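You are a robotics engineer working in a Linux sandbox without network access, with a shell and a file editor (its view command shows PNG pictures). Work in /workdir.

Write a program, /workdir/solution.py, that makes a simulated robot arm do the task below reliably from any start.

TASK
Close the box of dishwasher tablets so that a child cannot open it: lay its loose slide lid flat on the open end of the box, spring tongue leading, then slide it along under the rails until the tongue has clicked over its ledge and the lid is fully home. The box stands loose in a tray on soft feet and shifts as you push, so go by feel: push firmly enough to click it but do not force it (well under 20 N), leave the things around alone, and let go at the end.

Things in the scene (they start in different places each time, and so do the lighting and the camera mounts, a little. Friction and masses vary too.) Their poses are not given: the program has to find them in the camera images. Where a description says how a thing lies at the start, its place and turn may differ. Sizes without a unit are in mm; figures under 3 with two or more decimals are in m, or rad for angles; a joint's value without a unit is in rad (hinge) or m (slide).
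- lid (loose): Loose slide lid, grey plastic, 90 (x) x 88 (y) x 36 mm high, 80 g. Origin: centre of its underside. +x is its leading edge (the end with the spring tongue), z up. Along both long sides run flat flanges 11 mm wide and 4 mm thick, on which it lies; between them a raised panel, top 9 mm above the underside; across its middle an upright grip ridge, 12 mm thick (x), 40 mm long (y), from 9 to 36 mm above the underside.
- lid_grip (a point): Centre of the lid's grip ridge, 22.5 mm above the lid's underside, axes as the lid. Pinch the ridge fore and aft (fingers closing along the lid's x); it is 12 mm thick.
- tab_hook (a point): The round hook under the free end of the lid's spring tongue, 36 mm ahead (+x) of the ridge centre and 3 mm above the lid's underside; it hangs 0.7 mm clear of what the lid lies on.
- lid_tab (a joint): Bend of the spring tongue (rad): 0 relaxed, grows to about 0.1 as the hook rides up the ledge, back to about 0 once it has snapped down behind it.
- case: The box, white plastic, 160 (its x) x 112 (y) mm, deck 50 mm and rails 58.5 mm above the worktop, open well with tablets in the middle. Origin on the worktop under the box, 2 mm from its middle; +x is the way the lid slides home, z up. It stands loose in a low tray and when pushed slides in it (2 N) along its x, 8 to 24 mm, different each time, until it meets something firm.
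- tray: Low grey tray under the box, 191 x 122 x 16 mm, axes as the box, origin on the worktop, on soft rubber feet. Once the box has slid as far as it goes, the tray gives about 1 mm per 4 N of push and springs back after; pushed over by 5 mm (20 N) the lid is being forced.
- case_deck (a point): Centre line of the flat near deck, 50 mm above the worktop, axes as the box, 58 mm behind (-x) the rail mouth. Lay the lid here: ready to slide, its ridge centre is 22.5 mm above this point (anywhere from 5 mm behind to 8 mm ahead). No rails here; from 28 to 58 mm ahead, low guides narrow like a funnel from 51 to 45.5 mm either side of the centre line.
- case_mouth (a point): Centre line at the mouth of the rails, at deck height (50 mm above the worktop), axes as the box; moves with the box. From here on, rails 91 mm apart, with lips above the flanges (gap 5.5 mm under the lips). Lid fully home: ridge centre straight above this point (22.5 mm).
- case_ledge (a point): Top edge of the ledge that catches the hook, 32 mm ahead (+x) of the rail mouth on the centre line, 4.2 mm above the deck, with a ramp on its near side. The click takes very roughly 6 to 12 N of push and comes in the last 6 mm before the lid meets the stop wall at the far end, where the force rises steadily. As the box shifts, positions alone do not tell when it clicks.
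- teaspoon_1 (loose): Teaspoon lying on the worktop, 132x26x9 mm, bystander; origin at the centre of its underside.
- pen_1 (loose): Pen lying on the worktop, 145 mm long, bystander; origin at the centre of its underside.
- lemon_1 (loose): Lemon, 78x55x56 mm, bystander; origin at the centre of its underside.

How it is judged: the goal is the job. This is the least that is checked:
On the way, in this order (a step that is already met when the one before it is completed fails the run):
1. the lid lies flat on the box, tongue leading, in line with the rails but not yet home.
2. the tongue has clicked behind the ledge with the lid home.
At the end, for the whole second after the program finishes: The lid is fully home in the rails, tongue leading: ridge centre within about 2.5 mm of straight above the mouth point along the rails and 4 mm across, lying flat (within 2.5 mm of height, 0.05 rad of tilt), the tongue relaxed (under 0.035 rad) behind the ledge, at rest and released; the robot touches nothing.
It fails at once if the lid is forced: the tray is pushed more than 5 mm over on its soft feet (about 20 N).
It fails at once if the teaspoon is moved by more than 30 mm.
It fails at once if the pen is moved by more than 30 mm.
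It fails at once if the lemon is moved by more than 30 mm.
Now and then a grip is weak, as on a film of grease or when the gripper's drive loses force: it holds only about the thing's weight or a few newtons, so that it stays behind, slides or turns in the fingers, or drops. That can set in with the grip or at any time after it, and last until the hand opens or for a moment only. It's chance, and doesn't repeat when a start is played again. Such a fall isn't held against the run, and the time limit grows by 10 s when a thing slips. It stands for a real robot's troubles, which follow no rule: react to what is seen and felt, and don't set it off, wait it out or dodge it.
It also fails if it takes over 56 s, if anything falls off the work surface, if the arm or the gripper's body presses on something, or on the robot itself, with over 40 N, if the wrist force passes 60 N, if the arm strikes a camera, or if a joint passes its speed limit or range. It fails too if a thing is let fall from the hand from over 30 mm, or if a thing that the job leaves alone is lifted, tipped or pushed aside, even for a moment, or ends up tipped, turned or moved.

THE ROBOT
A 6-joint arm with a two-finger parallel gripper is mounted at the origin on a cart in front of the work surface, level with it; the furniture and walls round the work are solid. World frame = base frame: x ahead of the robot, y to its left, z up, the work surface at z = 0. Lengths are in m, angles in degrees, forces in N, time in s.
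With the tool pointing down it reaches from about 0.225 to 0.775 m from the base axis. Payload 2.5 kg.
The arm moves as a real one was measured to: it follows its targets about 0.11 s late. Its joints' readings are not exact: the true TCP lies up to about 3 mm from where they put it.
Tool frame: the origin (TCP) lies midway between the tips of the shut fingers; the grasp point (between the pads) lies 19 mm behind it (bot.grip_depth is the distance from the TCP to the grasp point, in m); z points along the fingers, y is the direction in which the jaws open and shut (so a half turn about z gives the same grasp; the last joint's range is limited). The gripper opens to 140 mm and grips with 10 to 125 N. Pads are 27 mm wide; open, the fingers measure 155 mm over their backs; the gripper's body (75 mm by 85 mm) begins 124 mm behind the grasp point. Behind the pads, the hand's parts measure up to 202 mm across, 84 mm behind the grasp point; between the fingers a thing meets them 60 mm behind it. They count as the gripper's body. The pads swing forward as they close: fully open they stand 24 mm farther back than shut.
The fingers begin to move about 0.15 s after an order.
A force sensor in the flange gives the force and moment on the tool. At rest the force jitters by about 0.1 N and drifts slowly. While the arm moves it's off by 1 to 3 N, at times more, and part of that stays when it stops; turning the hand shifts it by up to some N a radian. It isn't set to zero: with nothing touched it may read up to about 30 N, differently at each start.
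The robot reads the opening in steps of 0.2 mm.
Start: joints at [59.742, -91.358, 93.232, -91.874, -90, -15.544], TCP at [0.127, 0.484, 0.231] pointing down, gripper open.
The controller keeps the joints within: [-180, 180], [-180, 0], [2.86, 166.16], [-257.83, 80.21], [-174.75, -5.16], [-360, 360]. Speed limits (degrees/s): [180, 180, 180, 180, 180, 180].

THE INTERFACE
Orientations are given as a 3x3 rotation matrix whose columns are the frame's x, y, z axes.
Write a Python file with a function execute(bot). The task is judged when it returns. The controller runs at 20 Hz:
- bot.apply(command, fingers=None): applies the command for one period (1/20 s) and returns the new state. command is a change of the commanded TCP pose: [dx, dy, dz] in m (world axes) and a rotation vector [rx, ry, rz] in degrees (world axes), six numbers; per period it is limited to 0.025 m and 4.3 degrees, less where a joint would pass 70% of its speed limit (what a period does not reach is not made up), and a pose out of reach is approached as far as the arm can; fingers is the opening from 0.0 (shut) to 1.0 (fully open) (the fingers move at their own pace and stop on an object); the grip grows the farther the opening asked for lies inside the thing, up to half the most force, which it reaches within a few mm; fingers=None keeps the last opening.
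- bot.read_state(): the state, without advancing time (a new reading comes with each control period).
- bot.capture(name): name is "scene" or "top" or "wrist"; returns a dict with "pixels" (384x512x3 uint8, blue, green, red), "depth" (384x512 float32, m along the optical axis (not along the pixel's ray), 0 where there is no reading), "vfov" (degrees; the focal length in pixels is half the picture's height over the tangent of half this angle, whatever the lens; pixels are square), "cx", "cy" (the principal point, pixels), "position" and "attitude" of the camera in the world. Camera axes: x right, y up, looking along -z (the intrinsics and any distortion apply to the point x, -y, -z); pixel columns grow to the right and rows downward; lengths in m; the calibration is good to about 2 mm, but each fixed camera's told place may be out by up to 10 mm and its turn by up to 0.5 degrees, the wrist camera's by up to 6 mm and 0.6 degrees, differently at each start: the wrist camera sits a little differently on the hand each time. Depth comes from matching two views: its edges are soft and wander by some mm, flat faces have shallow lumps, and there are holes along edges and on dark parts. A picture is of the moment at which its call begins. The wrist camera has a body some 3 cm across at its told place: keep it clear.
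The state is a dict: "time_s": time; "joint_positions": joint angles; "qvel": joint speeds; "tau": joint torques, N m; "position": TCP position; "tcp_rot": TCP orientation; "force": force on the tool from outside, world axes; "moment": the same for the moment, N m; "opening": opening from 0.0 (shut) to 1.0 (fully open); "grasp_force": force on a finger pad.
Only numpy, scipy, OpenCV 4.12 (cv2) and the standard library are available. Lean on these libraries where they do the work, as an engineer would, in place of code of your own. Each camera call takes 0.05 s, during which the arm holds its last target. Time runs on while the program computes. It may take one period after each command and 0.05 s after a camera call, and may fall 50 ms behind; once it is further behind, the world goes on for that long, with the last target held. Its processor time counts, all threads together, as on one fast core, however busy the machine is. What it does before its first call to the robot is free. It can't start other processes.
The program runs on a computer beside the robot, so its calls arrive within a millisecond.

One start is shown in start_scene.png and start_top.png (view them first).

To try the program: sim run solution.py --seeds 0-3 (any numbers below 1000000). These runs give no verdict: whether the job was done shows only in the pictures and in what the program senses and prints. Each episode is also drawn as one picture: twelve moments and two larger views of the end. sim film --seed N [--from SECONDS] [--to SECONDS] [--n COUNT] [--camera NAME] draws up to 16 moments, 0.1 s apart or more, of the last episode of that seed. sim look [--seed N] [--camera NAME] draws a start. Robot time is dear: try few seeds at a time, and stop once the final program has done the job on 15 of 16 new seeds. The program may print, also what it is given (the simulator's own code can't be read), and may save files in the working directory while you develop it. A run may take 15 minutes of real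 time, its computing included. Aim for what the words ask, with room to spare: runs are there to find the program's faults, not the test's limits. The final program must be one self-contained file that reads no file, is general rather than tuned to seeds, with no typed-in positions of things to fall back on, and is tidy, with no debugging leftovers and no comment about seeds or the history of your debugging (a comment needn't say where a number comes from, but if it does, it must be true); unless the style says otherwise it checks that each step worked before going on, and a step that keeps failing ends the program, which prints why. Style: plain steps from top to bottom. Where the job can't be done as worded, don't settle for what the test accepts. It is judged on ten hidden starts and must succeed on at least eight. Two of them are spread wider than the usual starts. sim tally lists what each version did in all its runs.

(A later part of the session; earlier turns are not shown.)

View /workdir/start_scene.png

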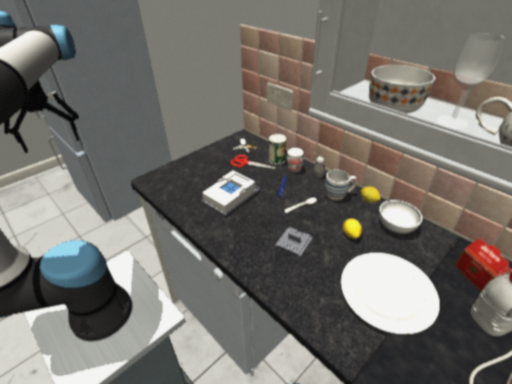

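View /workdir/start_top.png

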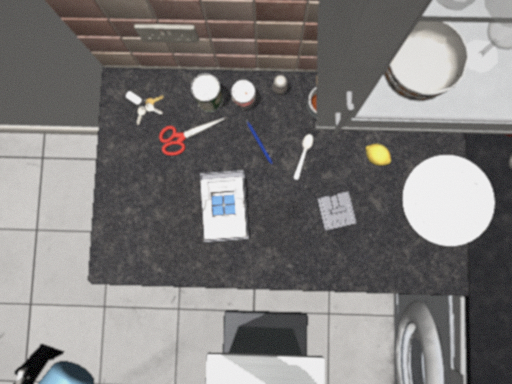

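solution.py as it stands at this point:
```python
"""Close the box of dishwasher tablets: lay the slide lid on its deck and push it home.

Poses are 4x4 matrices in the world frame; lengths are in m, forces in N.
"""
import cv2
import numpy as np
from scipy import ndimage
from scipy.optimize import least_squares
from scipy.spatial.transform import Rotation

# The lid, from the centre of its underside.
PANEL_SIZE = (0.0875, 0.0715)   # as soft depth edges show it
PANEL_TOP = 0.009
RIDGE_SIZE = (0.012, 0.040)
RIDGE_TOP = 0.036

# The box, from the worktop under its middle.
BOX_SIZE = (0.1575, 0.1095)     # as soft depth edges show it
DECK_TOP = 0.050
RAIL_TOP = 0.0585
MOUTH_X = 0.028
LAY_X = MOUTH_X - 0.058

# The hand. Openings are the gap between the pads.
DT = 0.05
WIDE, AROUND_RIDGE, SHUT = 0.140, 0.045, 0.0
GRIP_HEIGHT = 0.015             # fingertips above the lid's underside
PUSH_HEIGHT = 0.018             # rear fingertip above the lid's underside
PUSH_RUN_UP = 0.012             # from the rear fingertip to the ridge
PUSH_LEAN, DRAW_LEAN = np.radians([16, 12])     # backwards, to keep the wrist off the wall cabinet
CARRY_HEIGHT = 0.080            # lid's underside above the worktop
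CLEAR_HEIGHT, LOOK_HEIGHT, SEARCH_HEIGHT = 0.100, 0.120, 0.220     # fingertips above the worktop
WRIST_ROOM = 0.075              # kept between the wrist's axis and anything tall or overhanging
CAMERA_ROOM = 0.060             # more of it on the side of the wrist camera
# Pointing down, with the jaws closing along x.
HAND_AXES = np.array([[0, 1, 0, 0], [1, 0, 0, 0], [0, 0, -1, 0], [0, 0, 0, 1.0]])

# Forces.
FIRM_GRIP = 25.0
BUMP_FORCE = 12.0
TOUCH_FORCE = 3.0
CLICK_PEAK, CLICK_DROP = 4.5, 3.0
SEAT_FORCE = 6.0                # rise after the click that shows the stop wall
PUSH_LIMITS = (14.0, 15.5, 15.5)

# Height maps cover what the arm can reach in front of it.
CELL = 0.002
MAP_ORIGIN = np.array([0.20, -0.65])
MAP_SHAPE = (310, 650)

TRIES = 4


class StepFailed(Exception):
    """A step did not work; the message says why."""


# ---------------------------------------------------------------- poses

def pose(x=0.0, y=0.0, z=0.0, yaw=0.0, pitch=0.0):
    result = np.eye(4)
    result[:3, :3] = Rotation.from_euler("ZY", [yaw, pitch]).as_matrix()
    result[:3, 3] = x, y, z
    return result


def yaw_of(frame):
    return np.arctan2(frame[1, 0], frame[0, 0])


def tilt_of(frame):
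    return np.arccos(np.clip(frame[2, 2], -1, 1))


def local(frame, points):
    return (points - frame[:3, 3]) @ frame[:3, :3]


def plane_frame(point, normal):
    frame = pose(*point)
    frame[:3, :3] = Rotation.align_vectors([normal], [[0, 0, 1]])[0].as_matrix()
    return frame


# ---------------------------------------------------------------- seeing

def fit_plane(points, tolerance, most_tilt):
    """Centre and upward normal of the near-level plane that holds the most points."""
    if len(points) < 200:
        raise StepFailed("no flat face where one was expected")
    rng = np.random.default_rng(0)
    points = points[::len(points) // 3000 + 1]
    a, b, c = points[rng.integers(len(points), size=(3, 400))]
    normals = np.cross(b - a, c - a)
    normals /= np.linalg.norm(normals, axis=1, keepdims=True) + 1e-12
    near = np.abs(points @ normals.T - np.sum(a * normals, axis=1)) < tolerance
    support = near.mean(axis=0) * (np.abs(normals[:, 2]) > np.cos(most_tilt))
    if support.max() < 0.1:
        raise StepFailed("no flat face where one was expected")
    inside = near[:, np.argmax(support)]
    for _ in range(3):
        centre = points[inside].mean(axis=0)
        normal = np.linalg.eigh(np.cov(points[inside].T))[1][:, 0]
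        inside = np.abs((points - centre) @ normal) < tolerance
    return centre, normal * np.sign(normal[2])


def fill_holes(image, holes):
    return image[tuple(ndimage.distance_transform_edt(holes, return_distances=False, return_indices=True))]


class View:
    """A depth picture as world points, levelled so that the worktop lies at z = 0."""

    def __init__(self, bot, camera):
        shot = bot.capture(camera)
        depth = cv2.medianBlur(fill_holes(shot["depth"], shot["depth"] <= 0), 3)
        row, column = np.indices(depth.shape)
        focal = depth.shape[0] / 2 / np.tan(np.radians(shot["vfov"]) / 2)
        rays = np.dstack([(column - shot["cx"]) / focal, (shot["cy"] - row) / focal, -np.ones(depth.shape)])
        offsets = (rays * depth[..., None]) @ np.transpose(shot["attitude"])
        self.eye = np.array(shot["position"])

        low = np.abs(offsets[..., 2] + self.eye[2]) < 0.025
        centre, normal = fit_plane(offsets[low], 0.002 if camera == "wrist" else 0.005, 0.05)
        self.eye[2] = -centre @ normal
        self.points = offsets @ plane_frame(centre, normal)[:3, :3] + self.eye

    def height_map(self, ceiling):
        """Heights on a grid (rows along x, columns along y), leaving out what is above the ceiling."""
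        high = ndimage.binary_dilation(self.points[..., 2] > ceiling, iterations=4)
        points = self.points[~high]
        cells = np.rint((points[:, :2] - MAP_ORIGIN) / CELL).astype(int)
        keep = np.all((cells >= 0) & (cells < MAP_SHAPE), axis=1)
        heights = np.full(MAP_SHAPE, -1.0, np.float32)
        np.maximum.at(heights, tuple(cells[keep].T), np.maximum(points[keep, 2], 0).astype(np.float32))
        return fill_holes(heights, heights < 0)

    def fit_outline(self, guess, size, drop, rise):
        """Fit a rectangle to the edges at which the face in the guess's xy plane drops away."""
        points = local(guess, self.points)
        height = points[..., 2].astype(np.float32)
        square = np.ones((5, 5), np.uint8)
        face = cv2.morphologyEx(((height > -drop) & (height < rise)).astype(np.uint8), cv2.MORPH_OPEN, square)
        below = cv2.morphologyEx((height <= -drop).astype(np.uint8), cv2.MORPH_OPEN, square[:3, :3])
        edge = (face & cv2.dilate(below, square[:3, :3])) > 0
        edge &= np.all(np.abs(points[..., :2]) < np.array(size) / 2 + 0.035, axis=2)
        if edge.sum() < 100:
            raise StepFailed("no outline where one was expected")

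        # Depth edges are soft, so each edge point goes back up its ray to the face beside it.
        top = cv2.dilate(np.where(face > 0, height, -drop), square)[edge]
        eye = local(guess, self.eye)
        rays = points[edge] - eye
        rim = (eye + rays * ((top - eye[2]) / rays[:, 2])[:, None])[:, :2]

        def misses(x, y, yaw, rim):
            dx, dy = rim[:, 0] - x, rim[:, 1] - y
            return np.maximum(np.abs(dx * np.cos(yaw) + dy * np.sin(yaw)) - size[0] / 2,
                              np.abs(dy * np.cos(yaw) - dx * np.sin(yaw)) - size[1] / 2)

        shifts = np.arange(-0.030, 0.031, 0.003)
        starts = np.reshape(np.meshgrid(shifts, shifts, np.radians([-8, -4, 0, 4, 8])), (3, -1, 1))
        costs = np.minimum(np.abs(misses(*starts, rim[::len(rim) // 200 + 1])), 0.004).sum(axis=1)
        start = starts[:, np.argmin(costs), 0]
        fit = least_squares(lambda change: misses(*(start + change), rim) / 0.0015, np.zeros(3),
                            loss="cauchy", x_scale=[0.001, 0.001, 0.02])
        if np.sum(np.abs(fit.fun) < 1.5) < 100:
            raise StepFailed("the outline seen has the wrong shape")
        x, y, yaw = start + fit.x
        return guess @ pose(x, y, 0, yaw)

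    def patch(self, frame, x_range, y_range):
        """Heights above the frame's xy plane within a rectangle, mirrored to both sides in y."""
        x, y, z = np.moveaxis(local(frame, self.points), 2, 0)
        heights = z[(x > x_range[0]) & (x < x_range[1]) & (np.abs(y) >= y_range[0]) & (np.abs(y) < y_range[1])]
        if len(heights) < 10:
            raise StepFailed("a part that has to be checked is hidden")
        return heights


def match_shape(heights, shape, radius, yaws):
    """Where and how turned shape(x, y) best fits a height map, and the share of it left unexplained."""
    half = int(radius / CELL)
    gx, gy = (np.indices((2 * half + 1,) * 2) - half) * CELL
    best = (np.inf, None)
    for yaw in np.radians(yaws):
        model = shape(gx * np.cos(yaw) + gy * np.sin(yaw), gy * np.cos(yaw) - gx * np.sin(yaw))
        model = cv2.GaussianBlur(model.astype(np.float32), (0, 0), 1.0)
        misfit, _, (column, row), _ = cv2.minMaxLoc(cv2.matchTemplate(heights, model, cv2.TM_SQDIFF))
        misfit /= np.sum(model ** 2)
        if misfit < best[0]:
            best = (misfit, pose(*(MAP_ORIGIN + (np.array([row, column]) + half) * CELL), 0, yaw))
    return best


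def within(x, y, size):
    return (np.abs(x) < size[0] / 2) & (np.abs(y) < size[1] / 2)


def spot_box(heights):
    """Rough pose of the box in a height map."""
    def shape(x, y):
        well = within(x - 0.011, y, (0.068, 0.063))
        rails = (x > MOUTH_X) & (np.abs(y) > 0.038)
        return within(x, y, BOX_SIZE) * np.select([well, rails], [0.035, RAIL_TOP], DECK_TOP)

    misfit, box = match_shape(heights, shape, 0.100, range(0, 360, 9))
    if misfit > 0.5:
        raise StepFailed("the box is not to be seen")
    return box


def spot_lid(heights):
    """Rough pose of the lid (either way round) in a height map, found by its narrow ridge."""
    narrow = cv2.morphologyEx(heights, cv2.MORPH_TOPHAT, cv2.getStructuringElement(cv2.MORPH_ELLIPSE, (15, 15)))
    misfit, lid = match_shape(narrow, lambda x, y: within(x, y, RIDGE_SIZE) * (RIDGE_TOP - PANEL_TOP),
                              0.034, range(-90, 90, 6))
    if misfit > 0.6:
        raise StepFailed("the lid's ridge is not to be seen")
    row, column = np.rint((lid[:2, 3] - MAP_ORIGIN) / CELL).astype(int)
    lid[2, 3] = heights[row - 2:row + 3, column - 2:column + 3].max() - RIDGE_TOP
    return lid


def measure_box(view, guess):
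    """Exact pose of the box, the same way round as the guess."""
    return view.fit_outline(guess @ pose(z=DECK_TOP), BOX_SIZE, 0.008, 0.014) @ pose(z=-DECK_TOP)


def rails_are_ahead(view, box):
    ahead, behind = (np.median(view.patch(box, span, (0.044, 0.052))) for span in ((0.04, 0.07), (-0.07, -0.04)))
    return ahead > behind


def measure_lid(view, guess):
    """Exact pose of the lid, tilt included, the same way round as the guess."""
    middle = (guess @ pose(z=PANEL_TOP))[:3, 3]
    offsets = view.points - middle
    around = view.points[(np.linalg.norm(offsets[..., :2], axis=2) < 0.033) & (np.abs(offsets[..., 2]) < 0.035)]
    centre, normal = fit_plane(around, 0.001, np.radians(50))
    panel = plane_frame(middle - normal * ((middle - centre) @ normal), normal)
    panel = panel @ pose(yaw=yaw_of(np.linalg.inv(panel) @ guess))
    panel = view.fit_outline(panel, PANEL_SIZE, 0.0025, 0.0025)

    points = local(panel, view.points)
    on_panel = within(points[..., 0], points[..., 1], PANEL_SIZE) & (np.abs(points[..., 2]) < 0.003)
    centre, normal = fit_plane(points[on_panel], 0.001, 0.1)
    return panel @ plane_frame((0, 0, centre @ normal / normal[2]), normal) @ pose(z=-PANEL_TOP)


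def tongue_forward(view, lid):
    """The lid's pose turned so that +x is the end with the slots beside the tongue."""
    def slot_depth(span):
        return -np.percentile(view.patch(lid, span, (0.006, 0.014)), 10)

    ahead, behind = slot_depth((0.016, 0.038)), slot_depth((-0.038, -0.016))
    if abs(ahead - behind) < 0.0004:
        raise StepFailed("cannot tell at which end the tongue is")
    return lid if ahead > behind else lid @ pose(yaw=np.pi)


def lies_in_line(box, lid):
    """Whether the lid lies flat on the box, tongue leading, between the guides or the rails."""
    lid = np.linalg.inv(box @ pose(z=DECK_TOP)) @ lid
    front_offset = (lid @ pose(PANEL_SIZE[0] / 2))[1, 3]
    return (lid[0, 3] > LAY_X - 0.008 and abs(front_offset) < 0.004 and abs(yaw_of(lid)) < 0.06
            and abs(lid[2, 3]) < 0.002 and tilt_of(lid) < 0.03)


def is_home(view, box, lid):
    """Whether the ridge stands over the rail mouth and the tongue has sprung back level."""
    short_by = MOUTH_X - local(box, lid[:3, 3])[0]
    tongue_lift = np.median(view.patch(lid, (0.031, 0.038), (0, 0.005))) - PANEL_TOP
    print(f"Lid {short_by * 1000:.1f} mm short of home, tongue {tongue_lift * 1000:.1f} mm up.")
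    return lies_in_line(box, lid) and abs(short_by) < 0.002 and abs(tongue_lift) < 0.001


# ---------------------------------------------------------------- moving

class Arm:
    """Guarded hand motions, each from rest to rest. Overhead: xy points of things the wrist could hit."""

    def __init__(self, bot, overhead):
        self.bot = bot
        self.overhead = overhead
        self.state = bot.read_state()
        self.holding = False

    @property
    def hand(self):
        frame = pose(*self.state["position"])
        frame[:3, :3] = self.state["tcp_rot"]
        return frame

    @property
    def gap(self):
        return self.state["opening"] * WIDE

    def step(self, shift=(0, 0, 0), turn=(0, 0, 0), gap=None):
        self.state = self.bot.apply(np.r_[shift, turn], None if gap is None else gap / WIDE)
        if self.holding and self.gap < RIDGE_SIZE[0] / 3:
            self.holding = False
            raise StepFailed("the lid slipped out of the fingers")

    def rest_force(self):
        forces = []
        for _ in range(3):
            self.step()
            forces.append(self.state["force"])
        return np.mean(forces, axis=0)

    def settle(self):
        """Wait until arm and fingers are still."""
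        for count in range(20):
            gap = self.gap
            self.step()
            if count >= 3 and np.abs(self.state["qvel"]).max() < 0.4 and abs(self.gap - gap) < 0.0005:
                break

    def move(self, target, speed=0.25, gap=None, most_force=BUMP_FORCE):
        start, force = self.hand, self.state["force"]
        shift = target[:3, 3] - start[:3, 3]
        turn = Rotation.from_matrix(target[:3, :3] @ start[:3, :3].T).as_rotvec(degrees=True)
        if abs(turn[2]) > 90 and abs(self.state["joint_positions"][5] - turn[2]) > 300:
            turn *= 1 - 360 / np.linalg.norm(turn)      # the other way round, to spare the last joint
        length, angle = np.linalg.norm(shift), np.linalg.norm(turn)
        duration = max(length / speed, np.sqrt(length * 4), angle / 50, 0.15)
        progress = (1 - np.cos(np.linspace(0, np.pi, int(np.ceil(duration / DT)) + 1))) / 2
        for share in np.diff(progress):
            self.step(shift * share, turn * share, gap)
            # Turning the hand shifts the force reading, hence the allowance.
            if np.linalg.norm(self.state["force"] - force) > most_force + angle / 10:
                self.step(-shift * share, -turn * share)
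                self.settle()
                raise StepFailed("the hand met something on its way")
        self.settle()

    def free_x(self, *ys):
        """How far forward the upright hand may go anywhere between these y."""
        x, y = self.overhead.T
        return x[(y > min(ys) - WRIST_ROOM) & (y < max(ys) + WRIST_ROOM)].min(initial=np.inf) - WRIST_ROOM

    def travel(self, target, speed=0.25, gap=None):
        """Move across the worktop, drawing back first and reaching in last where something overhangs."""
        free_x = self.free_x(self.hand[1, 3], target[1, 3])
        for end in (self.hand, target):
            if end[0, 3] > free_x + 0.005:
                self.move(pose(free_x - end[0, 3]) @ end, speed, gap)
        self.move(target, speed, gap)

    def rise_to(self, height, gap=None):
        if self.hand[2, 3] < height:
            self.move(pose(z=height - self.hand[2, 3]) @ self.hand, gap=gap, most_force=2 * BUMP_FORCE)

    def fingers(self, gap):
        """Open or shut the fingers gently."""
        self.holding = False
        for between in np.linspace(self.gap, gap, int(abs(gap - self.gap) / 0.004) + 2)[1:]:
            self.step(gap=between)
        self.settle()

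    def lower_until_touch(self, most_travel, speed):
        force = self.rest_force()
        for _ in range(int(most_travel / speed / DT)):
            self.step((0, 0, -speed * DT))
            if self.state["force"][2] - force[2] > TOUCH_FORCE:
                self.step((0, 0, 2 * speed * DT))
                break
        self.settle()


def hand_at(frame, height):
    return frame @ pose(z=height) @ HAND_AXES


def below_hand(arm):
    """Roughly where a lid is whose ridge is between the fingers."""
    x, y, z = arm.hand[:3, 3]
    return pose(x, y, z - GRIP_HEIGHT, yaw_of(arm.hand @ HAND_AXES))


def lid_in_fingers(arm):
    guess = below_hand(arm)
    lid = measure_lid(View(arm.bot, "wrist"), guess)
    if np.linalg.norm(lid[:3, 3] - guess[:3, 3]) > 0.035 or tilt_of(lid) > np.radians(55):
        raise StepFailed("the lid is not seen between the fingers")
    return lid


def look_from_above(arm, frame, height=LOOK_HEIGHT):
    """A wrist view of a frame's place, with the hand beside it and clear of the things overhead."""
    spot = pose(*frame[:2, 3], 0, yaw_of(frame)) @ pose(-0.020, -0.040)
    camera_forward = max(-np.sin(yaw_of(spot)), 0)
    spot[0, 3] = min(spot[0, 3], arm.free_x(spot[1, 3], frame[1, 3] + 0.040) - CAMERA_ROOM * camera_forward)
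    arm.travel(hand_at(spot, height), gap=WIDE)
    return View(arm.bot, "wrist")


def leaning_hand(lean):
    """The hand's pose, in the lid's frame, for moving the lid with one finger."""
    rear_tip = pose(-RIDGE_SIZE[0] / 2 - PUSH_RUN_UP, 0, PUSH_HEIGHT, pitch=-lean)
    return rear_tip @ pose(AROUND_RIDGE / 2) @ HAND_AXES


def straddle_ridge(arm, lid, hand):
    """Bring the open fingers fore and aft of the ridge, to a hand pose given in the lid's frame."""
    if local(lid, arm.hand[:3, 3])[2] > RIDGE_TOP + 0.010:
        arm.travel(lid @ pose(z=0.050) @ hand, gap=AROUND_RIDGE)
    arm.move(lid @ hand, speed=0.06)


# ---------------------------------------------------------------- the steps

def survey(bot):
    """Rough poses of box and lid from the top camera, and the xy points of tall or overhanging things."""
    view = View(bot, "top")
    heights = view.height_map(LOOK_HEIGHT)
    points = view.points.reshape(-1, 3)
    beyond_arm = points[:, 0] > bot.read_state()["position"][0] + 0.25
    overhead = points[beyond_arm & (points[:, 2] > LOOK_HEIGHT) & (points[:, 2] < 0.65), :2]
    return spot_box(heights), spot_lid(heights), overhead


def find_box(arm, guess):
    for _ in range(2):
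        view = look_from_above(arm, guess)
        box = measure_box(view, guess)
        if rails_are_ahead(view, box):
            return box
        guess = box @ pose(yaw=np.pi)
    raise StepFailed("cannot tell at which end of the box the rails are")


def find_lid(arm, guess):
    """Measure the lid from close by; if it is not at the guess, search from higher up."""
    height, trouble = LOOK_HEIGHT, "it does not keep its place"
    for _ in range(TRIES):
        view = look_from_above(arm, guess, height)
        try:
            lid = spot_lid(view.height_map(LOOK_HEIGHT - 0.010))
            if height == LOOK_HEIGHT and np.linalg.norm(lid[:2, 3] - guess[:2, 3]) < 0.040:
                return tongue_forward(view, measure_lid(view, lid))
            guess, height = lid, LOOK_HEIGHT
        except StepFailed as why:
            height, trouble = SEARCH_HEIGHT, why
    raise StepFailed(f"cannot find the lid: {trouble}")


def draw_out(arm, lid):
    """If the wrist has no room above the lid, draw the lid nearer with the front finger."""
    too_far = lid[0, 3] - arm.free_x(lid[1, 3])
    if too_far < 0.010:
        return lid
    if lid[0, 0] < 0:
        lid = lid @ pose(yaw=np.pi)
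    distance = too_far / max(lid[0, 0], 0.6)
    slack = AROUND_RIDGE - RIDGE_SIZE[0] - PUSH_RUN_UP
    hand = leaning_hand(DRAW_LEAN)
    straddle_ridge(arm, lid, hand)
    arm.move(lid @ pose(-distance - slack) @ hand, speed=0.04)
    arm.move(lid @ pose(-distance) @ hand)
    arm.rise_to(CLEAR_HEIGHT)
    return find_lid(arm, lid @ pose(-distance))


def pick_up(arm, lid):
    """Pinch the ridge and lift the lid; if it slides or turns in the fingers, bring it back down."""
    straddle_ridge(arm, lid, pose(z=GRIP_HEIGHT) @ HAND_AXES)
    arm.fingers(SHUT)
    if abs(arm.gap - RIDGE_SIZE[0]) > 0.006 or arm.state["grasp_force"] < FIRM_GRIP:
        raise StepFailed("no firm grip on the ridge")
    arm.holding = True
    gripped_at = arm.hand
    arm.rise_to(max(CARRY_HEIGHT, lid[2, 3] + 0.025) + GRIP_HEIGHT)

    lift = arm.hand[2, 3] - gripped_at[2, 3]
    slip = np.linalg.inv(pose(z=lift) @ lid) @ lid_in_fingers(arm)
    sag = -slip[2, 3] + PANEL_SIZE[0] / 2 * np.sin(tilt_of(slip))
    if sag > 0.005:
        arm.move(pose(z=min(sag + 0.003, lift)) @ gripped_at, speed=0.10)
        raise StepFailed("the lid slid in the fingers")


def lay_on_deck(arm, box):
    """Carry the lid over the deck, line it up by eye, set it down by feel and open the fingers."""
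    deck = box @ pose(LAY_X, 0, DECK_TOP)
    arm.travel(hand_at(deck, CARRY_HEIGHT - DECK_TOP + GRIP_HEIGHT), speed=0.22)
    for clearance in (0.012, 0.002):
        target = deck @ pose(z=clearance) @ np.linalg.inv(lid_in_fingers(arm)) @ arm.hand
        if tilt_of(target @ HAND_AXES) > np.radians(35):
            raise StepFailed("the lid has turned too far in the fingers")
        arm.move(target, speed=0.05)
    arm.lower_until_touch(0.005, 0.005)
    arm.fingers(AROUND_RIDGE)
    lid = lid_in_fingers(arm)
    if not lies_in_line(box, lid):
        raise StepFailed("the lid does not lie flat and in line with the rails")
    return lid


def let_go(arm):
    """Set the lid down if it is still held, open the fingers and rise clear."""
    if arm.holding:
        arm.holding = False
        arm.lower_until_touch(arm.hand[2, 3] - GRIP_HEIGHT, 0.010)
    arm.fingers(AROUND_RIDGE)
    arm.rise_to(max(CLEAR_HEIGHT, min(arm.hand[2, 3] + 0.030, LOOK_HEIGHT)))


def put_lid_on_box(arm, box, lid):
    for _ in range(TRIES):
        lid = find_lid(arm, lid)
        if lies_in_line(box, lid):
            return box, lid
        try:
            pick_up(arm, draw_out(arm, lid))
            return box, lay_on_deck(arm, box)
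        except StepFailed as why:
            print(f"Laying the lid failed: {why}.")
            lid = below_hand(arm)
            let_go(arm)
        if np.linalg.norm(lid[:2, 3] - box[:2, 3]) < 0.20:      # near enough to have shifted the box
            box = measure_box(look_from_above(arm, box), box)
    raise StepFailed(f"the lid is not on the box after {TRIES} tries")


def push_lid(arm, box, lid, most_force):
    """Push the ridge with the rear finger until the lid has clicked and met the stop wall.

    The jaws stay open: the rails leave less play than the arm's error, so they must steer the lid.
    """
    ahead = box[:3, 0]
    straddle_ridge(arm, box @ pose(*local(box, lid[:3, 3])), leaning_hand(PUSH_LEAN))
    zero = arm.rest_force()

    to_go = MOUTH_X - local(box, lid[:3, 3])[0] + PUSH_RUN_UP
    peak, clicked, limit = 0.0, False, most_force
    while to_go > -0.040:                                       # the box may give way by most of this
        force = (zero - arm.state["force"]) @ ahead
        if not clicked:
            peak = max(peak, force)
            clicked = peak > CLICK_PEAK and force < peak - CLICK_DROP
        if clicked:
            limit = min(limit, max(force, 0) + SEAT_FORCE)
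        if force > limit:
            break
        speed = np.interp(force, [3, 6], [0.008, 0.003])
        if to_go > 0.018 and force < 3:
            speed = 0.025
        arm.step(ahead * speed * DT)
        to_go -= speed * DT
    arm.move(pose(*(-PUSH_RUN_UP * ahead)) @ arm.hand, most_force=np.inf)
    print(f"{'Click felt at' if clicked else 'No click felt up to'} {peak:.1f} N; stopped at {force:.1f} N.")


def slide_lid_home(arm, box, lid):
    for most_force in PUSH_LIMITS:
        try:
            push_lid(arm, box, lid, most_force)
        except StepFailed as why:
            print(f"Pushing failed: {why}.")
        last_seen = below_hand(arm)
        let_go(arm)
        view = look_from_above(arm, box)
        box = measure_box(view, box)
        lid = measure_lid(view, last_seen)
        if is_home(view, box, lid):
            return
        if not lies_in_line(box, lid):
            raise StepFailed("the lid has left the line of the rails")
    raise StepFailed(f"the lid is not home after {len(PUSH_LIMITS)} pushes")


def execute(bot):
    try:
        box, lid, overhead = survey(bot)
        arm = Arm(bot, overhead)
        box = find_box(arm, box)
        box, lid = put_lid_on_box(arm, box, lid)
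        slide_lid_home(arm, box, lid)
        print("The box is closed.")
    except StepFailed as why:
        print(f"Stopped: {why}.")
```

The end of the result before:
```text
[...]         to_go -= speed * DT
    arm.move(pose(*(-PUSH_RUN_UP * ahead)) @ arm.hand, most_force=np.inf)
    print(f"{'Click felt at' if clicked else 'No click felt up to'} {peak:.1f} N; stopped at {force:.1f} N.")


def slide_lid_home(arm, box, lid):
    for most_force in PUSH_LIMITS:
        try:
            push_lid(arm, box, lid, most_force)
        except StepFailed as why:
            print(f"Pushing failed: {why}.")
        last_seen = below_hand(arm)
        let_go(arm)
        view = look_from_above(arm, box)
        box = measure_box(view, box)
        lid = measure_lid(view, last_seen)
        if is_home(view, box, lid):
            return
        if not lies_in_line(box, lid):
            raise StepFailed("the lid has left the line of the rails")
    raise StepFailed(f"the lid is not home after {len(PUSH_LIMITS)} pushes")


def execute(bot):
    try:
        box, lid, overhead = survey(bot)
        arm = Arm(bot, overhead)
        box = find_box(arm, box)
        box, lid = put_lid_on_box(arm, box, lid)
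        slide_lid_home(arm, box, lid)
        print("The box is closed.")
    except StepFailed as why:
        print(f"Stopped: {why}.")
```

```bash
cd /workdir; python3 - <<'E'
s=open('solution.py').read()
def rep(a,b):
    global s
    assert s.count(a)==1,a
    s=s.replace(a,b)
rep('np.radians(50))','np.radians(60))')
rep(' > 0.035 or tilt_of(lid) > np.radians(55):',' > 0.035 or tilt_of(np.linalg.inv(arm.hand @ HAND_AXES) @ lid) > 0.8:')
rep('def rise_to(self, height, gap=None):','def rise_to(self, height):')
rep('@ self.hand, gap=gap, most_force','@ self.hand, most_force')
rep('"""Where and how turned shape(x, y) best fits a height map, and the share of it left unexplained."""','"""Best fit of shape(x, y) to a height map: the share of it left unexplained, and its pose."""')
rep('''def put_lid_on_box(arm, box, lid):
''','''def put_lid_on_box(arm, box, lid):
    """Pick and lay the lid, finding it afresh after a slip; returns the poses of box and lid."""
''')
rep('''def slide_lid_home(arm, box, lid):
''','''def slide_lid_home(arm, box, lid):
    """Push, let go and look; push again, a little harder, if the lid is not home."""
''')
open('solution.py','w').write(s)
E
sim run solution.py --seeds 100-107
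```

```text
seed 100: ran (25.59 s, 0.99 s of it while the program computed)
  peaks (forces smoothed over 0.04 s; joint_speed as a share of its limit): {'wrist_N': 7.33, 'joint_speed': 0.56}
  printed:
    Click felt at 8.1 N; stopped at 6.8 N.
    Lid -0.2 mm short of home, tongue -0.2 mm up.
    The box is closed.
seed 101: ran (26.47 s, 0.97 s of it while the program computed)
  peaks (forces smoothed over 0.04 s; joint_speed as a share of its limit): {'wrist_N': 8.37, 'joint_speed': 0.45}
  printed:
    Click felt at 8.0 N; stopped at 6.6 N.
    Lid -0.5 mm short of home, tongue -0.4 mm up.
    The box is closed.
seed 102: ran (25.34 s, 1.04 s of it while the program computed)
  peaks (forces smoothed over 0.04 s; joint_speed as a share of its limit): {'wrist_N': 10.66, 'joint_speed': 0.5}
  printed:
    Click felt at 9.8 N; stopped at 6.2 N.
    Lid 0.4 mm short of home, tongue -0.1 mm up.
    The box is closed.
seed 103: ran (26.44 s, 0.99 s of it while the program computed)
  peaks (forces smoothed over 0.04 s; joint_speed as a share of its limit): {'wrist_N': 7.3, 'joint_speed': 0.49}
  printed:
    Click felt at 6.7 N; stopped at 7.5 N.
    Lid -0.2 mm short of home, tongue -0.2 mm up.
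    The box is closed.
seed 104: ran (24.6 s, 1.3 s of it while the program computed)
  peaks (forces smoothed over 0.04 s; joint_speed as a share of its limit): {'wrist_N': 7.68, 'joint_speed': 0.39}
  printed:
    Click felt at 7.2 N; stopped at 6.6 N.
    Lid -1.0 mm short of home, tongue -0.3 mm up.
    The box is closed.
seed 105: ran (24.89 s, 1.24 s of it while the program computed)
  peaks (forces smoothed over 0.04 s; joint_speed as a share of its limit): {'wrist_N': 7.29, 'joint_speed': 0.47}
  printed:
    Click felt at 6.2 N; stopped at 6.1 N.
    Lid -0.2 mm short of home, tongue -0.1 mm up.
    The box is closed.
seed 106: ran (26.64 s, 0.84 s of it while the program computed)
  peaks (forces smoothed over 0.04 s; joint_speed as a share of its limit): {'wrist_N': 6.3, 'joint_speed': 0.44}
  printed:
    Click felt at 6.4 N; stopped at 6.2 N.
    Lid -0.3 mm short of home, tongue -0.3 mm up.
    The box is closed.
seed 107: ran (25.06 s, 1.01 s of it while the program computed)
  peaks (forces smoothed over 0.04 s; joint_speed as a share of its limit): {'wrist_N': 11.15, 'joint_speed': 0.47}
  printed:
    Click felt at 10.4 N; stopped at 7.2 N.
    Lid -0.4 mm short of home, tongue -0.2 mm up.
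    The box is closed.
seed 100 drawn, picture: /workdir/pics/film_34_100.png
seed 101 drawn, picture: /workdir/pics/film_34_101.png
seed 102 drawn, picture: /workdir/pics/film_34_102.png
seed 103 drawn, picture: /workdir/pics/film_34_103.png
seed 104 drawn, picture: /workdir/pics/film_34_104.png
seed 105 drawn, picture: /workdir/pics/film_34_105.png
seed 106 drawn, picture: /workdir/pics/film_34_106.png
seed 107 drawn, picture: /workdir/pics/film_34_107.png
8 run
```

```bash
cd /workdir; sim run solution.py --seeds 108-115 | grep -v drawn; python3 -c "
import cv2,glob,numpy as np
o=[]
for s in range(100,116):
  im=cv2.imread(glob.glob(f'pics/film_*_{s}.png')[0]);b=im[675:];o.append(cv2.resize(np.hstack([b[30:330,90:530],b[30:330,680:1200]]),None,fx=.68,fy=.68,interpolation=3))
o+=[o[0]*0]*2
cv2.imwrite('m.png',np.vstack([np.hstack(o[i:i+3]) for i in range(0,18,3)]))"
```

View /workdir/m.png

```text
seed 108: ran (26.32 s, 1.18 s of it while the program computed)
  peaks (forces smoothed over 0.04 s; joint_speed as a share of its limit): {'wrist_N': 7.09, 'joint_speed': 0.39}
  printed:
    Click felt at 6.6 N; stopped at 6.9 N.
    Lid -0.5 mm short of home, tongue -0.3 mm up.
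    The box is closed.
seed 109: ran (25.62 s, 1.07 s of it while the program computed)
  peaks (forces smoothed over 0.04 s; joint_speed as a share of its limit): {'wrist_N': 9.85, 'joint_speed': 0.42}
  printed:
    Click felt at 9.1 N; stopped at 6.9 N.
    Lid -0.2 mm short of home, tongue -0.3 mm up.
    The box is closed.
seed 110: ran (24.62 s, 1.02 s of it while the program computed)
  peaks (forces smoothed over 0.04 s; joint_speed as a share of its limit): {'wrist_N': 7.44, 'joint_speed': 0.42}
  printed:
    Click felt at 7.1 N; stopped at 6.1 N.
    Lid -0.4 mm short of home, tongue -0.4 mm up.
    The box is closed.
seed 111: ran (27.32 s, 0.88 s of it while the program computed)
  peaks (forces smoothed over 0.04 s; joint_speed as a share of its limit): {'wrist_N': 10.57, 'joint_speed': 0.46}
  printed:
    Click felt at 8.9 N; stopped at 6.9 N.
    Lid -0.5 mm short of home, tongue -0.1 mm up.
    The box is closed.
seed 112: ran (29.68 s, 1.28 s of it while the program computed)
  peaks (forces smoothed over 0.04 s; joint_speed as a share of its limit): {'wrist_N': 7.71, 'joint_speed': 0.4}
  printed:
    Click felt at 7.0 N; stopped at 6.9 N.
    Lid -0.1 mm short of home, tongue -0.2 mm up.
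    The box is closed.
seed 113: ran (30.84 s, 1.59 s of it while the program computed)
  peaks (forces smoothed over 0.04 s; joint_speed as a share of its limit): {'wrist_N': 8.16, 'joint_speed': 0.46}
  printed:
    Laying the lid failed: the lid slipped out of the fingers.
    Click felt at 7.5 N; stopped at 6.7 N.
    Lid -0.2 mm short of home, tongue -0.2 mm up.
    The box is closed.
seed 114: ran (27.85 s, 0.95 s of it while the program computed)
  peaks (forces smoothed over 0.04 s; joint_speed as a share of its limit): {'wrist_N': 10.29, 'joint_speed': 0.49}
  printed:
    Click felt at 9.1 N; stopped at 6.6 N.
    Lid -0.1 mm short of home, tongue -0.2 mm up.
    The box is closed.
seed 115: ran (26.59 s, 0.79 s of it while the program computed)
  peaks (forces smoothed over 0.04 s; joint_speed as a share of its limit): {'wrist_N': 8.27, 'joint_speed': 0.4}
  printed:
    Click felt at 7.4 N; stopped at 6.4 N.
    Lid -0.3 mm short of home, tongue -0.3 mm up.
    The box is closed.
8 run
```

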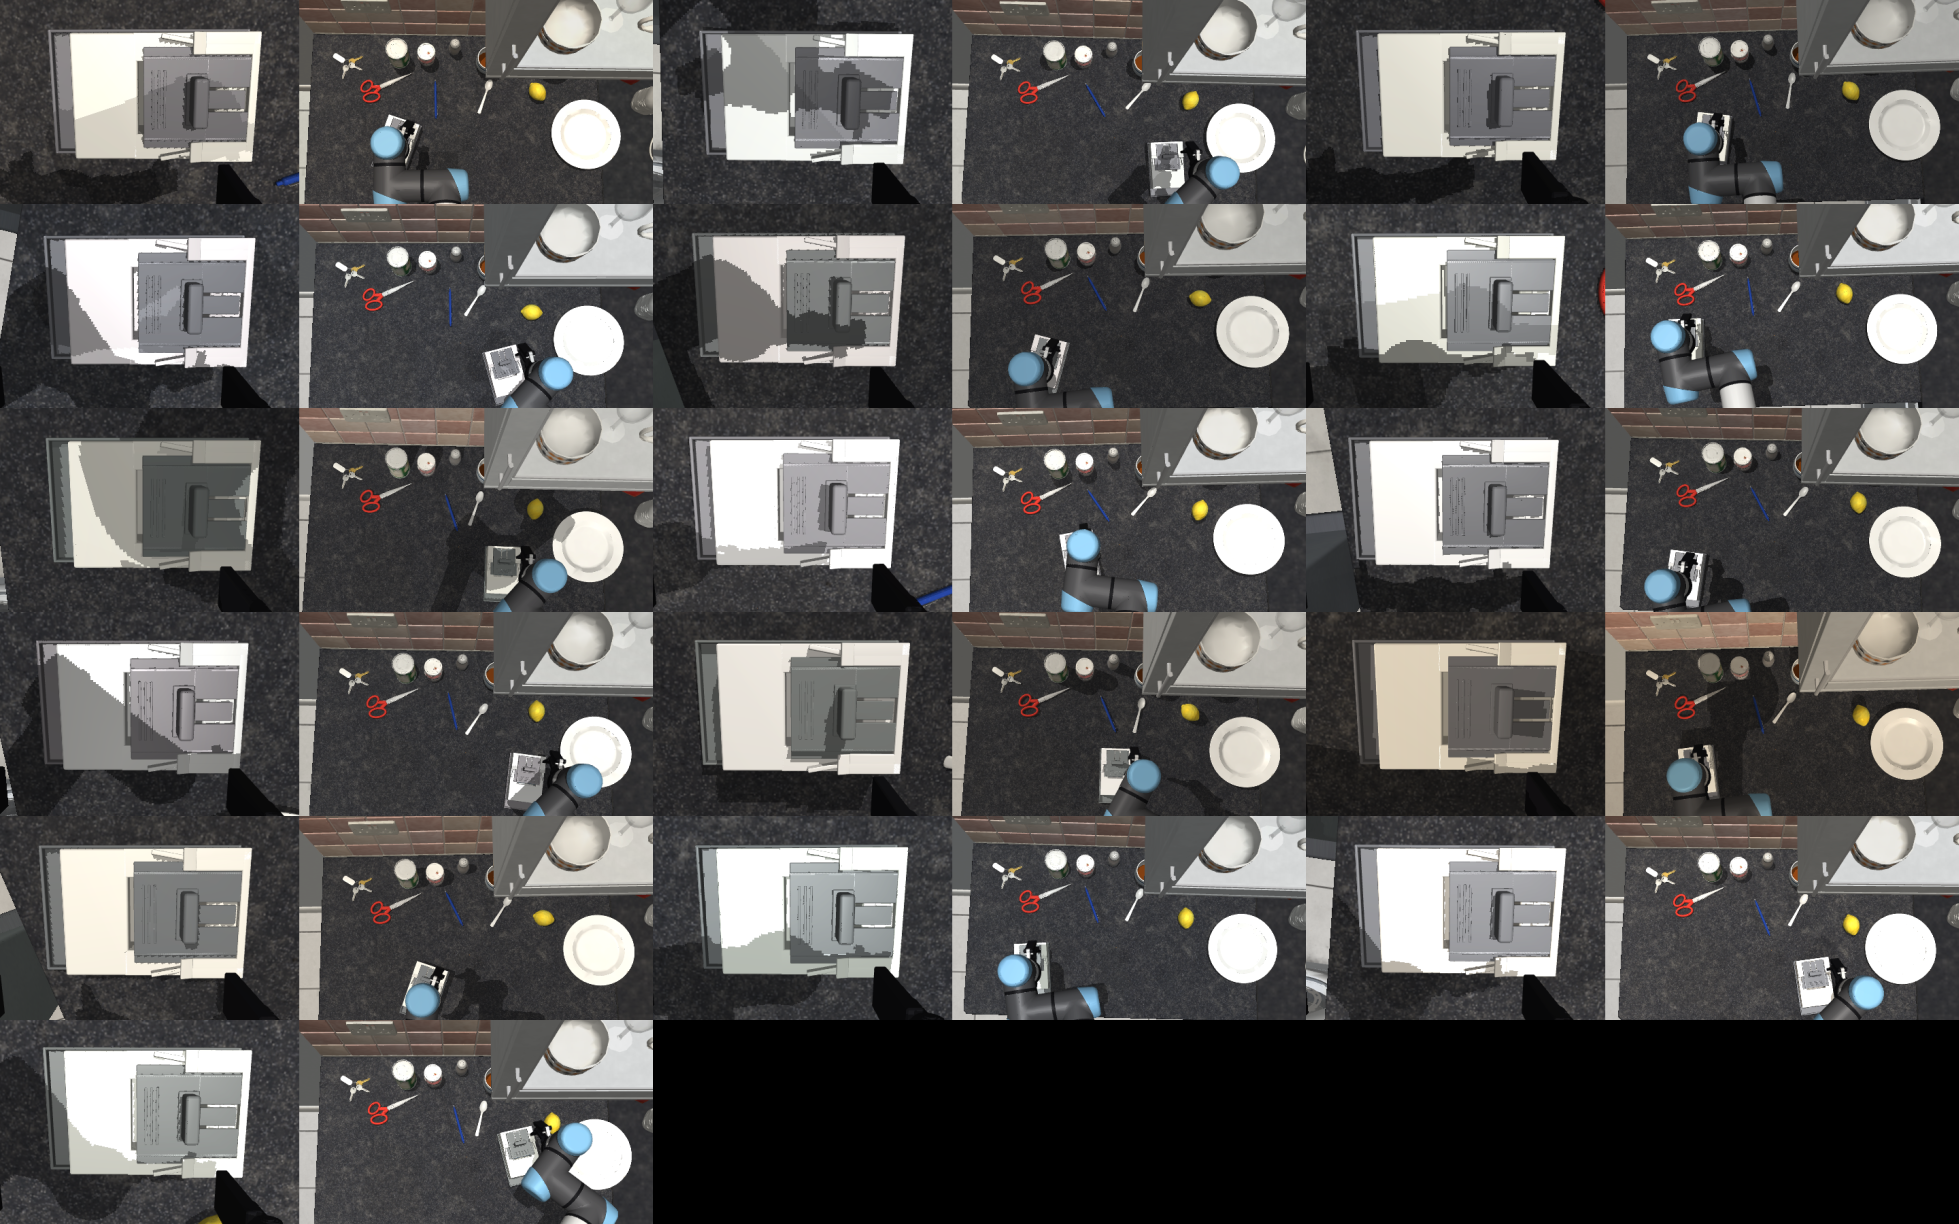

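```bash
cd /workdir; sim tally | cut -c1-220; rm -rf __pycache__; grep -nE "open\(|seed|pickle" solution.py
```

```text
version 1, p0.py: 1 runs, on seeds 0; peak wrist force 0 N, highest fall 0 mm, largest shift of a thing to be left alone 0 mm
version 2, p1.py: 1 runs, on seeds 0; peak wrist force 1 N, highest fall 0 mm, largest shift of a thing to be left alone 0 mm
version 3, p0.py: 7 runs, on seeds 1-7; peak wrist force 0 N, highest fall 0 mm, largest shift of a thing to be left alone 0 mm
version 4, dev.py: 1 runs, on seeds 0; peak wrist force 17 N, highest fall 0 mm, largest shift of a thing to be left alone 0 mm
version 5, dev.py: 13 runs, on seeds 1-10; peak wrist force 42 N, highest fall 16 mm, largest shift of a thing to be left alone 0 mm
version 6, dev_edge.py: 1 runs, on seeds 4; peak wrist force 8 N, highest fall 1 mm, largest shift of a thing to be left alone 0 mm
version 7, dev_turn.py: 1 runs, on seeds 4; peak wrist force 7 N, highest fall 0 mm, largest shift of a thing to be left alone 0 mm
version 8, dev_rail.py: 1 runs, on seeds 4; peak wrist force 7 N, highest fall 0 mm, largest shift of a thing to be left alone 0 mm
version 9, solution.py as it stands: 16 runs, on seeds 100-115; peak wrist force 11 N, highest fall 0 mm, largest shift of a thing to be left alone 0 mm
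```

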